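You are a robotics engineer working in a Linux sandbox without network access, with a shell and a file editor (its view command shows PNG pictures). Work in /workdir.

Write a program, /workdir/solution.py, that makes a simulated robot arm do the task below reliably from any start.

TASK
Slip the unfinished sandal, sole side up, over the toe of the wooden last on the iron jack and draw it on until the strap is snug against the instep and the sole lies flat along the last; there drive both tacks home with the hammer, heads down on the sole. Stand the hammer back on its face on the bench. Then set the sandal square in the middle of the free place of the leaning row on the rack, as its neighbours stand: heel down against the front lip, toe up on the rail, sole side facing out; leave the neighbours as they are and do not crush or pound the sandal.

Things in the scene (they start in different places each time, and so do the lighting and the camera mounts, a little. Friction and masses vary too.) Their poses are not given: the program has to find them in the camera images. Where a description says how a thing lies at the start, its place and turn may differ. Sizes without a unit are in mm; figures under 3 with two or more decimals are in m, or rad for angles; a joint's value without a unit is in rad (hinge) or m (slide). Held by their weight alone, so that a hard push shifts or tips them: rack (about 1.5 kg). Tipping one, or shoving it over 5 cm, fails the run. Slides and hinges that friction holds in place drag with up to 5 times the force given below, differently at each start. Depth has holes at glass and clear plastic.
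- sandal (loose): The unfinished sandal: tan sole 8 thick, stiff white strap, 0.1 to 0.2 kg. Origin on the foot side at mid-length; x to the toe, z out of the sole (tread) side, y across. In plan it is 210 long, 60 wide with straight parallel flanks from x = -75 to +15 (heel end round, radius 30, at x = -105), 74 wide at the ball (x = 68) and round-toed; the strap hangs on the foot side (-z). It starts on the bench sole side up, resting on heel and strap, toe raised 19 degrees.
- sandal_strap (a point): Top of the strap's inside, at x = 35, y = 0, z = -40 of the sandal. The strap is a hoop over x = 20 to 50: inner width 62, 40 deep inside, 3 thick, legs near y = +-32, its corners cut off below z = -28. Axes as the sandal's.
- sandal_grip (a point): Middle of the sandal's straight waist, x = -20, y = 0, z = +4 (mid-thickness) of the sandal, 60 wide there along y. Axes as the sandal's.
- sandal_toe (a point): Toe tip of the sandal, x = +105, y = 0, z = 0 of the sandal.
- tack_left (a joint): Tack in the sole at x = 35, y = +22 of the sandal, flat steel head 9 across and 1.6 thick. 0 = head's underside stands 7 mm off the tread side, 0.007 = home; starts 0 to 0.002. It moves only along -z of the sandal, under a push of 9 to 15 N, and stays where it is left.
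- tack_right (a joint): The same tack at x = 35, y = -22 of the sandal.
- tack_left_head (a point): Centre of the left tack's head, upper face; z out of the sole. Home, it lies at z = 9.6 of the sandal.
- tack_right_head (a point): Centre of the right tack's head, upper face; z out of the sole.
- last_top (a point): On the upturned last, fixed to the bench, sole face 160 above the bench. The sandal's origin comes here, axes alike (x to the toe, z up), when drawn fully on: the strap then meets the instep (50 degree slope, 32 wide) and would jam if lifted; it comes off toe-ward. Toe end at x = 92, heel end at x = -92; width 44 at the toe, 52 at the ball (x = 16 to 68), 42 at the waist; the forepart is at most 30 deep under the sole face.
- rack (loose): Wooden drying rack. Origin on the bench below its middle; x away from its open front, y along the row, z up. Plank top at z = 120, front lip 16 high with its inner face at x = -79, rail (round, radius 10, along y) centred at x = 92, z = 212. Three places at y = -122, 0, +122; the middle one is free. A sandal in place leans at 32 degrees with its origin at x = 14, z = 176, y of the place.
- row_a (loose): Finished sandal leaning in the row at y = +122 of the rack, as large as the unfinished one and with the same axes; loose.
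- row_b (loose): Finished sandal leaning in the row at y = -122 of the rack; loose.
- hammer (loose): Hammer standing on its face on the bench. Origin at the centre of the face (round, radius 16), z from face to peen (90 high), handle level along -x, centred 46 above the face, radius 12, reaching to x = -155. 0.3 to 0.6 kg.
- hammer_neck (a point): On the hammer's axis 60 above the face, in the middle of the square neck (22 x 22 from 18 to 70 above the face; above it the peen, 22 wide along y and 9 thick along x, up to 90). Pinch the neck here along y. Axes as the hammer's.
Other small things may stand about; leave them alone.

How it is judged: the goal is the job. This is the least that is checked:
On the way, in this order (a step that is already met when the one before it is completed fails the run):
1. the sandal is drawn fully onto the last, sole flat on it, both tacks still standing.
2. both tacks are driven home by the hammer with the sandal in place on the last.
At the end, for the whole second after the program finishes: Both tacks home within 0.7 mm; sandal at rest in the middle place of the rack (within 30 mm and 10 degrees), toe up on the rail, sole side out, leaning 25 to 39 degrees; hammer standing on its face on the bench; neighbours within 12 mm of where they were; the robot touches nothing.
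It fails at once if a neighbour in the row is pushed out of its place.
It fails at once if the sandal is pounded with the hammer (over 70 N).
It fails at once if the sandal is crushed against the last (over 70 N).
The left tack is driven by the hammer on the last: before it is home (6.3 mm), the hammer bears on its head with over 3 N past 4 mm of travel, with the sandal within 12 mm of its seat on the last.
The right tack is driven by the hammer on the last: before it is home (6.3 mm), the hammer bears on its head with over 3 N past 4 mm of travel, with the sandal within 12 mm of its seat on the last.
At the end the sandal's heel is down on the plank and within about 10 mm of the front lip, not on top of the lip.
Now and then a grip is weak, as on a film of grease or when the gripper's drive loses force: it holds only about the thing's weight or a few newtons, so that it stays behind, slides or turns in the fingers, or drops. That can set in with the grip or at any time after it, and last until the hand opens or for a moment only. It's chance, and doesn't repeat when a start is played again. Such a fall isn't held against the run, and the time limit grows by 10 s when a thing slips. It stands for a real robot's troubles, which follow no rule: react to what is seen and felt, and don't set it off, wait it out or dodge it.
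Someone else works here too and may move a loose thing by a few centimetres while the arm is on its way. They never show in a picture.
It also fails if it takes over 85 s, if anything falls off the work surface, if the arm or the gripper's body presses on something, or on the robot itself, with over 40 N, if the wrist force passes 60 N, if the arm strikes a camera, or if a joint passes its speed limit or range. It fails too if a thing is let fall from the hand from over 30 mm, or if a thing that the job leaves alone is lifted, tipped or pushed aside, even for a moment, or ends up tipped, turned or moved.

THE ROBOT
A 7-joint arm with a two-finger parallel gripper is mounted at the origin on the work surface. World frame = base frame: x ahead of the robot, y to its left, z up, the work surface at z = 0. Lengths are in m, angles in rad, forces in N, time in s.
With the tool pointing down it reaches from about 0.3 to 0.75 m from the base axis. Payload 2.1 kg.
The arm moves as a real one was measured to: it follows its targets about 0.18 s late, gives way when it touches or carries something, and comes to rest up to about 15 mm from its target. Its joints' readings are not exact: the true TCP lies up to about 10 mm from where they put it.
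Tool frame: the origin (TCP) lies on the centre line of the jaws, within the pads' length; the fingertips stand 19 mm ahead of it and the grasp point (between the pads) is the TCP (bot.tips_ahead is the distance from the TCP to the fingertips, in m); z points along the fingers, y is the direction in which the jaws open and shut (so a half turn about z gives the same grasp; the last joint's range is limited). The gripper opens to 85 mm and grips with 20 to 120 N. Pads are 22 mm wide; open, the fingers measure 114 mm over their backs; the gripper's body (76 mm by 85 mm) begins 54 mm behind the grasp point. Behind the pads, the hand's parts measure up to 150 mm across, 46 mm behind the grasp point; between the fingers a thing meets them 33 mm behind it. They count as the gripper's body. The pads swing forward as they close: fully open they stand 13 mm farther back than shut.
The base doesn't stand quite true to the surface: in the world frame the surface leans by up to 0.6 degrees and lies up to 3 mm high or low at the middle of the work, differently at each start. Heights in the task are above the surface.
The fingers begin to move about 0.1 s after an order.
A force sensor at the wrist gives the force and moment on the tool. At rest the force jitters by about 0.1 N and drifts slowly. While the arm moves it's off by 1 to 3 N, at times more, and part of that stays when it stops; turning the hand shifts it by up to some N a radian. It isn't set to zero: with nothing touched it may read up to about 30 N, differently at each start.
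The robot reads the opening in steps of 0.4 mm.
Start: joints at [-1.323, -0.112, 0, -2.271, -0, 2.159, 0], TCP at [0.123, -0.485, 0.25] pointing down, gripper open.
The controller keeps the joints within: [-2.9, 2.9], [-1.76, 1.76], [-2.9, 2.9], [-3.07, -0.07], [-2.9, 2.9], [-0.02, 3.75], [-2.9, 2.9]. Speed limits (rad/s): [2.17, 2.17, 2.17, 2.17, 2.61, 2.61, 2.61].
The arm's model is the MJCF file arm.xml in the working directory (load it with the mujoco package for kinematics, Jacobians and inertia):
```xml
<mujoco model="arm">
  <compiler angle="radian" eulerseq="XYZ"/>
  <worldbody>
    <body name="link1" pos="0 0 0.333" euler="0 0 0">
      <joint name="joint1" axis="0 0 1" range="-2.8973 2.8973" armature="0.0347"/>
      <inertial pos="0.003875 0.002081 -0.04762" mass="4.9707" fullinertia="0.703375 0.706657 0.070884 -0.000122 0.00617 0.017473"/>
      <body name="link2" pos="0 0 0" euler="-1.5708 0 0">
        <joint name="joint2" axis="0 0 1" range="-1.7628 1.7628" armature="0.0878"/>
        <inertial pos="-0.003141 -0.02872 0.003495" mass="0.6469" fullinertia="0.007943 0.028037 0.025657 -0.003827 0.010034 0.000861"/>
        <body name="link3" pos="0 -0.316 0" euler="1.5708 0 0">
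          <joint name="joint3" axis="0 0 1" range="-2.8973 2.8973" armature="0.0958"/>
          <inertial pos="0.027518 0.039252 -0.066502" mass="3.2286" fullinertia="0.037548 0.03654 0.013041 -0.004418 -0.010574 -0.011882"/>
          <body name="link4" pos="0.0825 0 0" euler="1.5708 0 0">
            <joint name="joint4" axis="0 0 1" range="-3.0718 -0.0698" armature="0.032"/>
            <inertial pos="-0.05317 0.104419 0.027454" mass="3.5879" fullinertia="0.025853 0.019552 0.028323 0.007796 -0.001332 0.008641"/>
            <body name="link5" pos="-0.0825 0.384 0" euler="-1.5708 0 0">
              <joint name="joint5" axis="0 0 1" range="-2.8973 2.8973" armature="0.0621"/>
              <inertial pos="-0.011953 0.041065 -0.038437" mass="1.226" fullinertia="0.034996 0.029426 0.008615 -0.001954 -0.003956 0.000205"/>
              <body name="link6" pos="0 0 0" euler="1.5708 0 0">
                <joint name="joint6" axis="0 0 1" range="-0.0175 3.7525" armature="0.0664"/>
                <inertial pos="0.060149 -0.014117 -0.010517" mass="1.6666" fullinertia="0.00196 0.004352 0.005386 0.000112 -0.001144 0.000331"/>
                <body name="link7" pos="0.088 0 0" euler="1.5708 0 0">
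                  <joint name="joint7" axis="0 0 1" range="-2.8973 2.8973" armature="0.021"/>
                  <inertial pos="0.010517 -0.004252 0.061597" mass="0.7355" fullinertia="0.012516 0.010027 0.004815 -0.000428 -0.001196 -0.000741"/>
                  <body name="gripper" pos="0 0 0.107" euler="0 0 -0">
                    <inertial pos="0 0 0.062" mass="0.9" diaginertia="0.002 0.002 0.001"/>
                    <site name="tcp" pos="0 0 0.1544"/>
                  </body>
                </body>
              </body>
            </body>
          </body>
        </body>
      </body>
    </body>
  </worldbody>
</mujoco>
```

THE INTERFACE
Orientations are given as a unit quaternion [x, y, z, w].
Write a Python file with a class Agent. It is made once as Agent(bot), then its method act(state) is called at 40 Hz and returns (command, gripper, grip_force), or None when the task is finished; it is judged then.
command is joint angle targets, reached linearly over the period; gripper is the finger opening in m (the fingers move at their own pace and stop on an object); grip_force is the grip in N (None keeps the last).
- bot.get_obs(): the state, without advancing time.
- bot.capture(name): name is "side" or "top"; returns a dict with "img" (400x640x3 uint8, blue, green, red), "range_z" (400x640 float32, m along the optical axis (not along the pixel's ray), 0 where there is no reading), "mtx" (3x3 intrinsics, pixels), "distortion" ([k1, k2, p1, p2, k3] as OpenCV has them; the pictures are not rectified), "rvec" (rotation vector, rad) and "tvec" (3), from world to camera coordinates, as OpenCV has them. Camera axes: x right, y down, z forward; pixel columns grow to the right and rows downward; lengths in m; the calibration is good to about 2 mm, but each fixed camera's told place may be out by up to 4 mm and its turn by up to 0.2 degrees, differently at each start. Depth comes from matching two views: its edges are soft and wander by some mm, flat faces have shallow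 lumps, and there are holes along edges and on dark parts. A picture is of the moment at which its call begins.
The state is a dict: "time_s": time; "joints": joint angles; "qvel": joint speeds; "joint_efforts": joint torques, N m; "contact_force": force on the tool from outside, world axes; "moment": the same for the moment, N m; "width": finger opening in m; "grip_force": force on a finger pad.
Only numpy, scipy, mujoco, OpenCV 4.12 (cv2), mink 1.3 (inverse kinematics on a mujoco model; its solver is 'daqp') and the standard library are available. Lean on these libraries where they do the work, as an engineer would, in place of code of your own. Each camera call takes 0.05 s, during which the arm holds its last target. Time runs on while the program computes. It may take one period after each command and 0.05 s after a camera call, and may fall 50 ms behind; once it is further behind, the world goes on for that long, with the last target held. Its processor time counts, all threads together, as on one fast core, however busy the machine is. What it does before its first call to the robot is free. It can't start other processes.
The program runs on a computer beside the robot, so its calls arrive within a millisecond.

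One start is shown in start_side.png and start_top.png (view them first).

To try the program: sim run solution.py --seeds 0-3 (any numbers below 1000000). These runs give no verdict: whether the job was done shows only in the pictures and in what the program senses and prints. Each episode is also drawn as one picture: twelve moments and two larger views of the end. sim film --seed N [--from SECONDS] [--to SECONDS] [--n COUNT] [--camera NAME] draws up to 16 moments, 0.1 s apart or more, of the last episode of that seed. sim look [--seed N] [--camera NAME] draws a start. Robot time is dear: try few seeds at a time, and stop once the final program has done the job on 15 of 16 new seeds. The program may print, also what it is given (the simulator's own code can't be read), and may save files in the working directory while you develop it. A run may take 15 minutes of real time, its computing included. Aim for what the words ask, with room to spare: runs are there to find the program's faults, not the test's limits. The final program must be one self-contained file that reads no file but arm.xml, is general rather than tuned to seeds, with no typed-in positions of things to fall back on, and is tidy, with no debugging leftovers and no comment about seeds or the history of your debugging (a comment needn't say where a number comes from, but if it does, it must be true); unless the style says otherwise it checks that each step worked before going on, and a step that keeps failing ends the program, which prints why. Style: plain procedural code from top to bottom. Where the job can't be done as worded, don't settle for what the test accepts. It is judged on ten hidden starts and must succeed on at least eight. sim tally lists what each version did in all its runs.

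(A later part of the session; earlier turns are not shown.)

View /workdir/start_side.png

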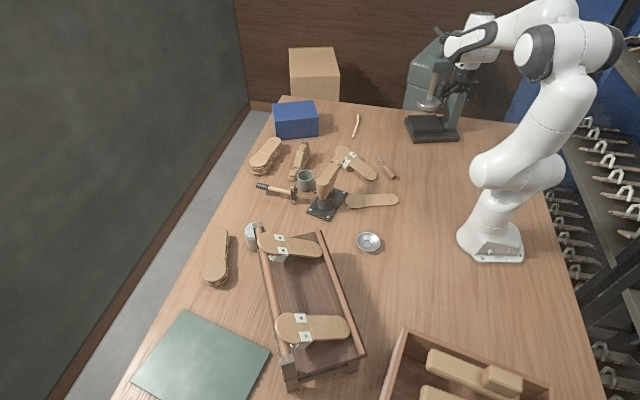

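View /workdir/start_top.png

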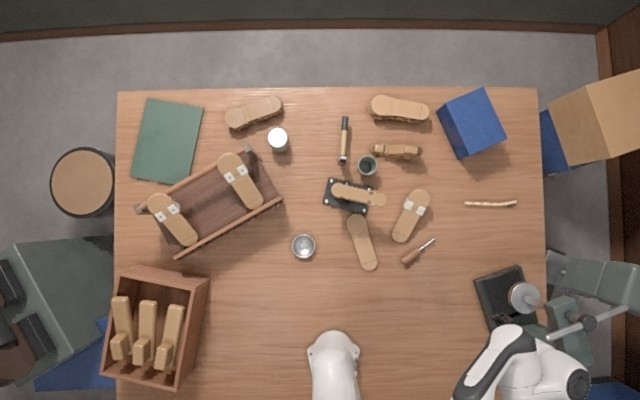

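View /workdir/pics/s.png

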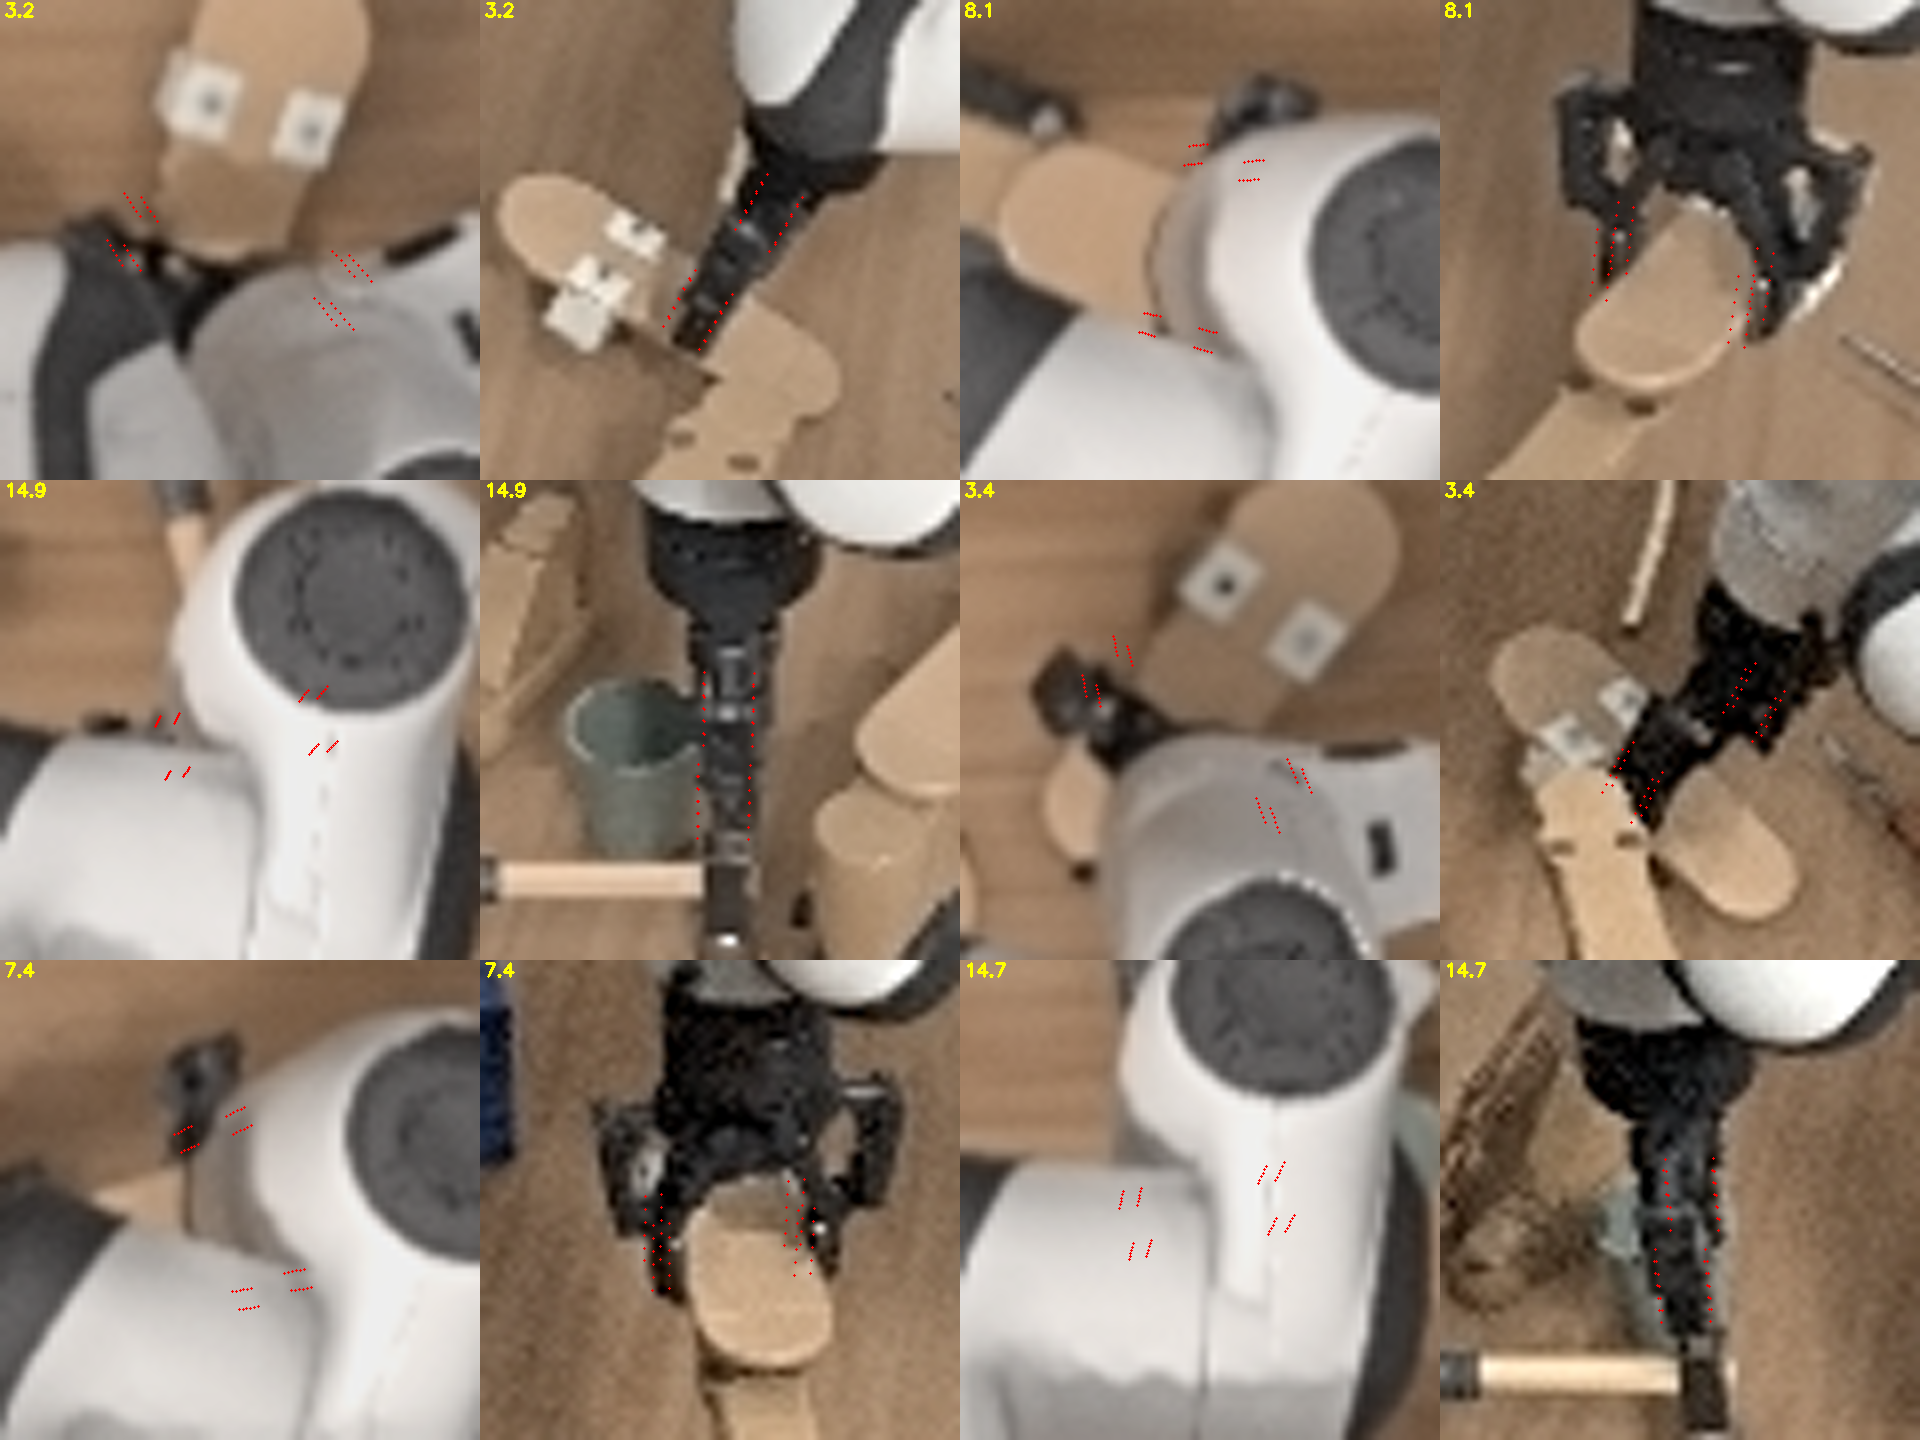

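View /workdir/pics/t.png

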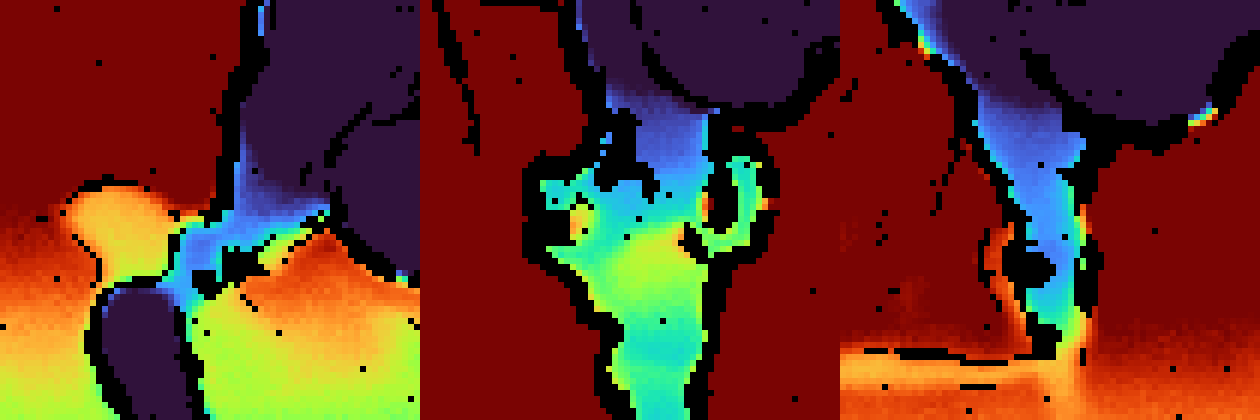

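```bash
cd /workdir; cat > v.py <<'E'
from ov import *
r=[]
for L,idx in(('3378',(12,16,18)),('948',(12,14,16))):
  T,C,S=load(L)
  for n,i in enumerate(idx):
    V=views(C,i);H=at(C[i]);st=C[i][4]
    if n==0: P0=st['hammer'];P=fit(V,HAMMER,P0,STANDING)
    else: P0=H@inv(HAMMER_GRASP);P=fit(V,HAMMER,P0,(0.008, 0.005, 0.006, 0.006, 0.06, 0.012),H[:3,:3])
    print(L,i,(coordinates(inv(P0)@P)*1e3).round(1),match(V,HAMMER,[P0,P]),match(V[1:],HAMMER,[P0,P]))
    r.append(np.hstack([crop(C[i+k],V[k],apply(P,np.array([-.06,0,.04])),[(apply(P,HAMMER.edges[:,:3]),(0,0,255)),(apply(P,arc((0,0,0),16,0,360,12)[:,:3]),(0,255,0))],h=40,s=6) for k in(0,1)]))
sheet(r,2)
E
python v.py; python pl.py 948 18 29
```

View /workdir/pics/s.png

View /workdir/pics/t.png

```text
3378 12 [ 0.   0.1  0.   1.2 -0.  -0. ] [0.3925 0.379 ] [0.493  0.4661]
3378 16 [-1.9 -4.4  0.6 -6.7  0.5  0.4] [0.3448 0.2716] [0.1431 0.1331]
3378 18 [ -2.8  -4.    1.1  -3.7 -10.6   0.3] [0.4698 0.3382] [0.3605 0.2331]
948 12 [ 0.4 -1.7 -0.  -9.5  0.   0. ] [0.2043 0.2058] [0.3213 0.3242]
948 14 [  0.1  -3.8   0.3 -15.6   6.5   0.3] [0.2444 0.3381] [0.1677 0.2715]
948 16 [ -1.1  -3.7  -3.1 -18.2  -5.8   0.2] [0.2671 0.2223] [0.203  0.0119]
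```

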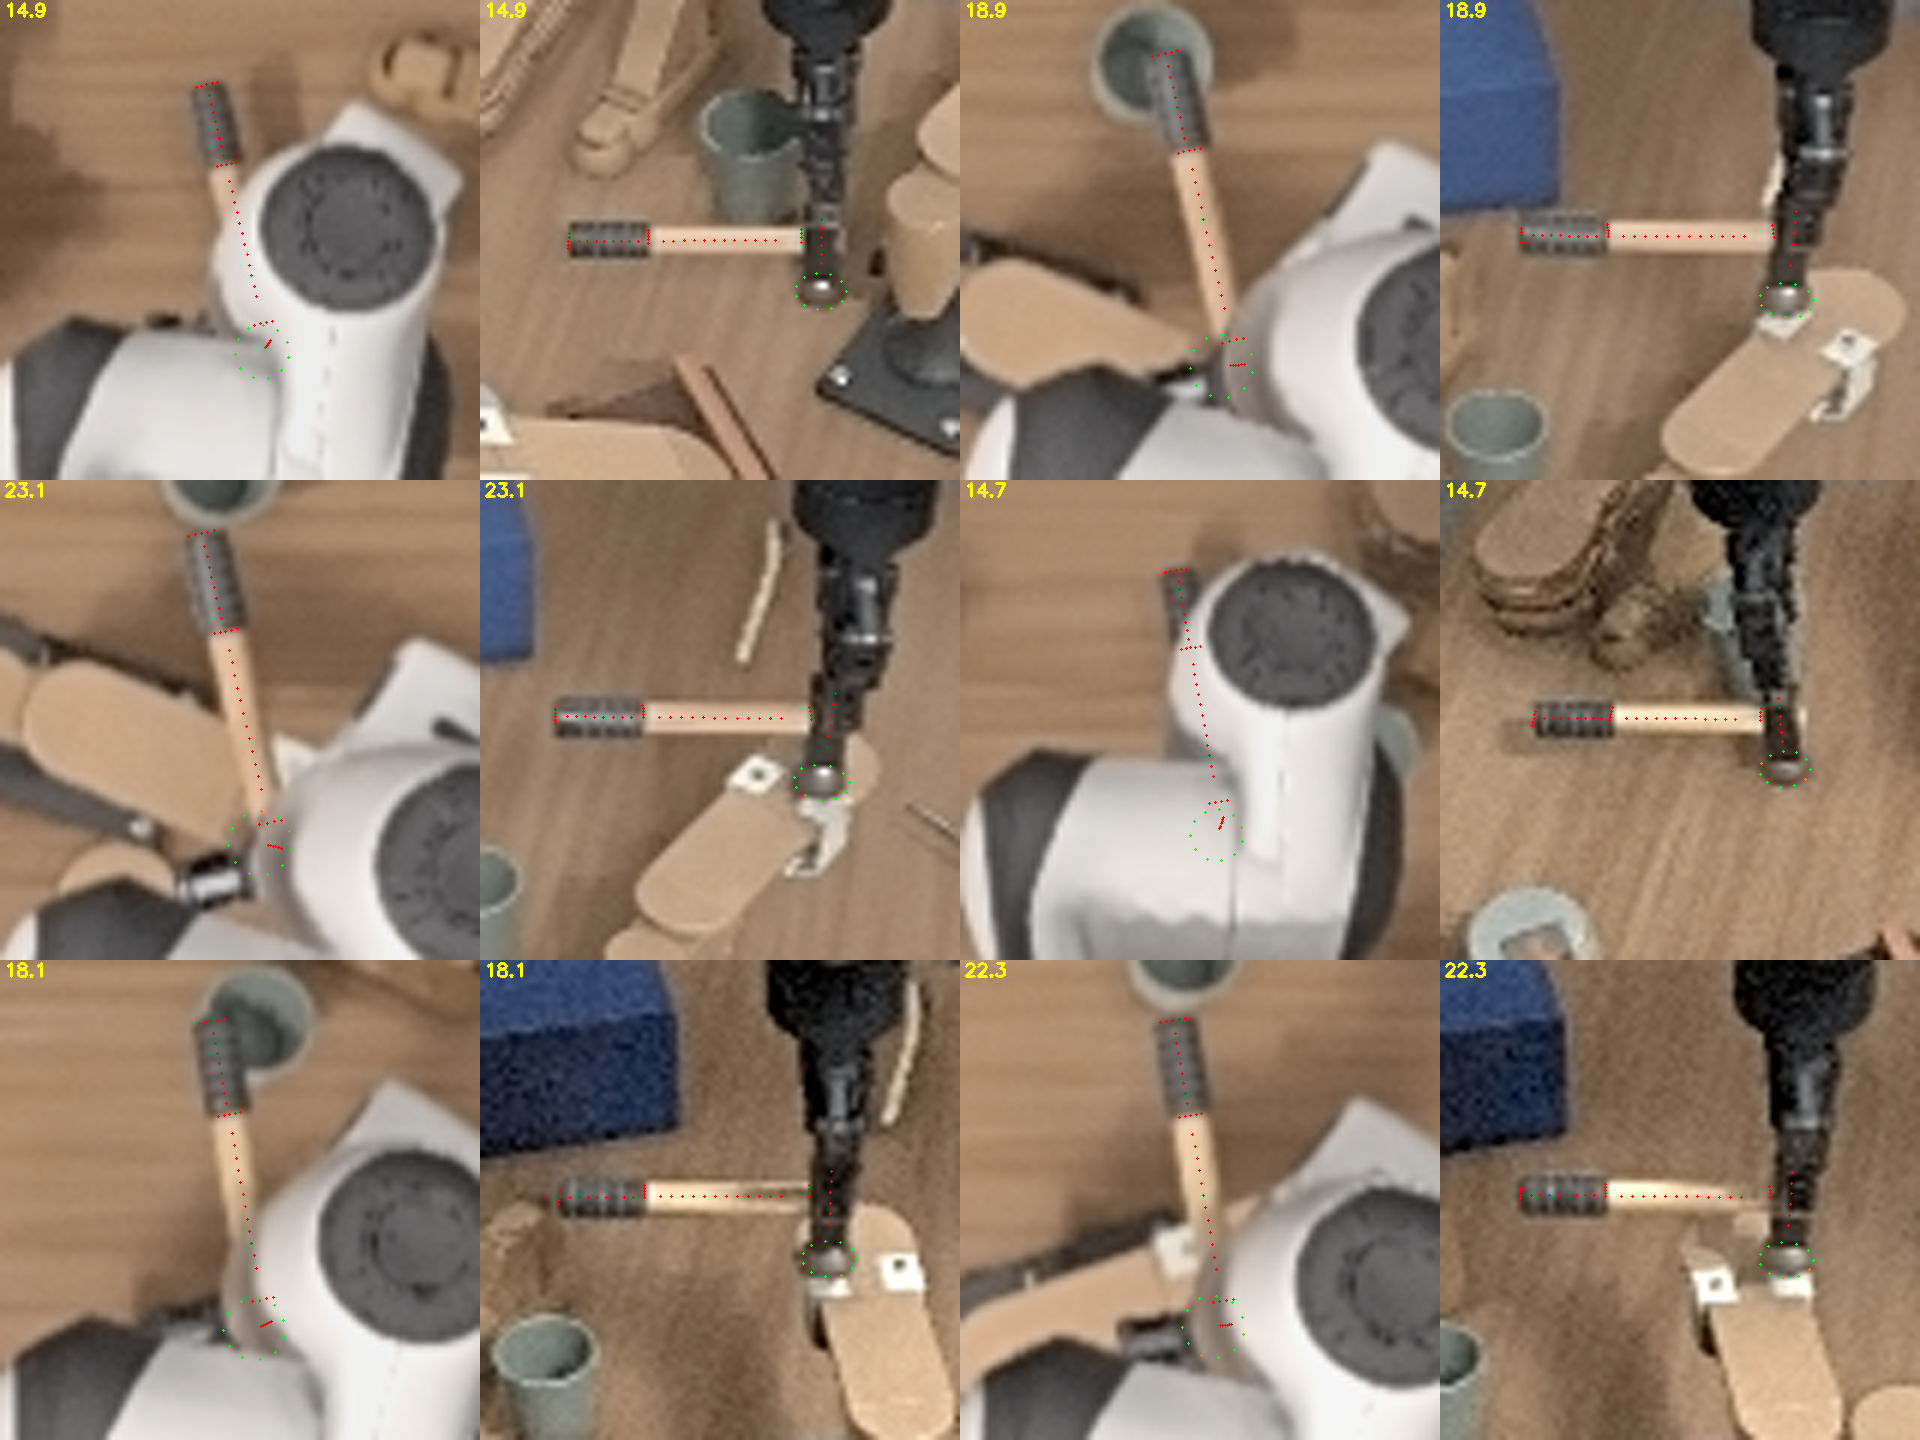

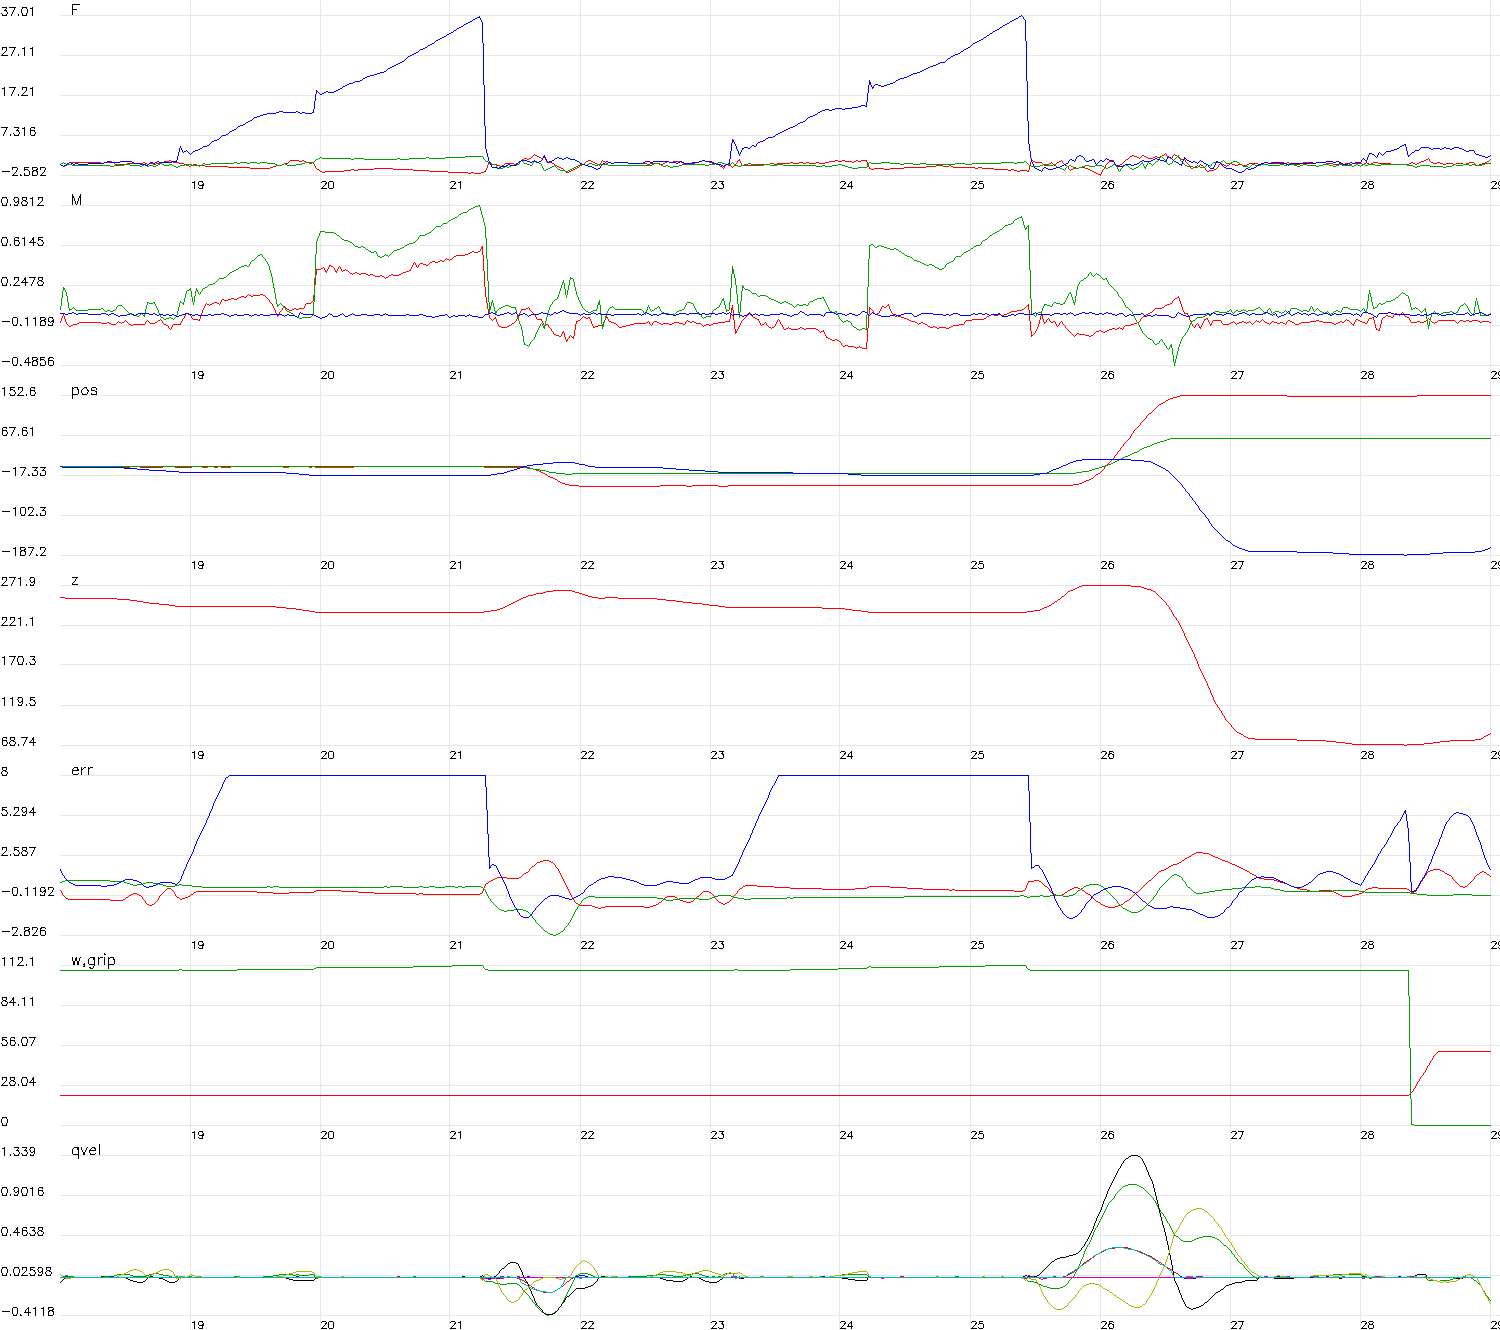

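```bash
cd /workdir; cat > v.py <<'E'
from ov import *
r=[]
for L in('3378','948'):
  T,C,S=load(L)
  for i in (6,len(C)-4,len(C)-2):
    V=views(C,i);H=at(C[i]);st=C[i][4];P0=H@inv(SANDAL_GRASP) if i<len(C)-2 else st['rack']@PLACE
    P=P0
    for k in range(2):
      P=fit(V,SANDAL,P,(0.008, 0.005, 0.006, 0.006, 0.06, 0.03),P0[:3,:3],True);print(L,i,(coordinates(inv(P0)@P)*1e3).round(1),[np.median(face_terms(v,SANDAL,P)[1]).round(4) for v in V])
    r.append(np.hstack([crop(C[i+k],V[k],apply(P,np.array([.02,0,0])),[(apply(P,SANDAL.edges[:,:3])[(edge_terms(V[k],SANDAL,P,1.)[3]>.3)==b],col) for b,col in((0,(255,0,0)),(1,(0,0,255)))],h=48,s=5) for k in(0,1)]))
sheet(r,2)
E
python v.py; python pl.py 948 30 41
```

View /workdir/pics/s.png

View /workdir/pics/t.png

```text
3378 6 [  1.9   7.6  -0.6 -85.2 -18.4  -8.8] [np.float64(0.0016), np.float64(-0.0029)]
3378 6 [  1.9   7.9  -0.4 -93.  -23.6 -16.4] [np.float64(0.0017), np.float64(-0.0033)]
3378 24 [ -4.   -2.5   1.7 -10.3 -33.1   1.6] [np.float64(0.0006), np.float64(-0.0009)]
3378 24 [ -4.   -2.5   1.6 -10.1 -27.    3.8] [np.float64(0.0002), np.float64(-0.0009)]
3378 26 [  0.3   1.2   1.1 -19.2   4.5  -6.5] [np.float64(-0.0004), np.float64(-0.0022)]
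3378 26 [  0.3   1.1   1.  -19.5   5.7 -12. ] [np.float64(-0.0004), np.float64(-0.002)]
948 6 [-1.   0.2 -3.   2.1  4.8 -3.6] [np.float64(0.0041), np.float64(0.0018)]
948 6 [-1.   0.1 -2.9  2.8  4.5 -6.5] [np.float64(0.0041), np.float64(0.0011)]
948 22 [-0.6 -0.9  2.3  4.5 51.9  5.6] [np.float64(0.0846), np.float64(-0.0011)]
948 22 [-0.5 -0.8  2.2  3.6 53.4  9.3] [np.float64(0.0845), np.float64(-0.0011)]
948 24 [  0.5  -1.4  -1.  -12.9  -0.9  -2.9] [np.float64(0.0002), np.float64(-0.001)]
948 24 [  0.5  -1.4  -1.  -12.9  -0.9  -4.8] [np.float64(0.0002), np.float64(-0.001)]
```

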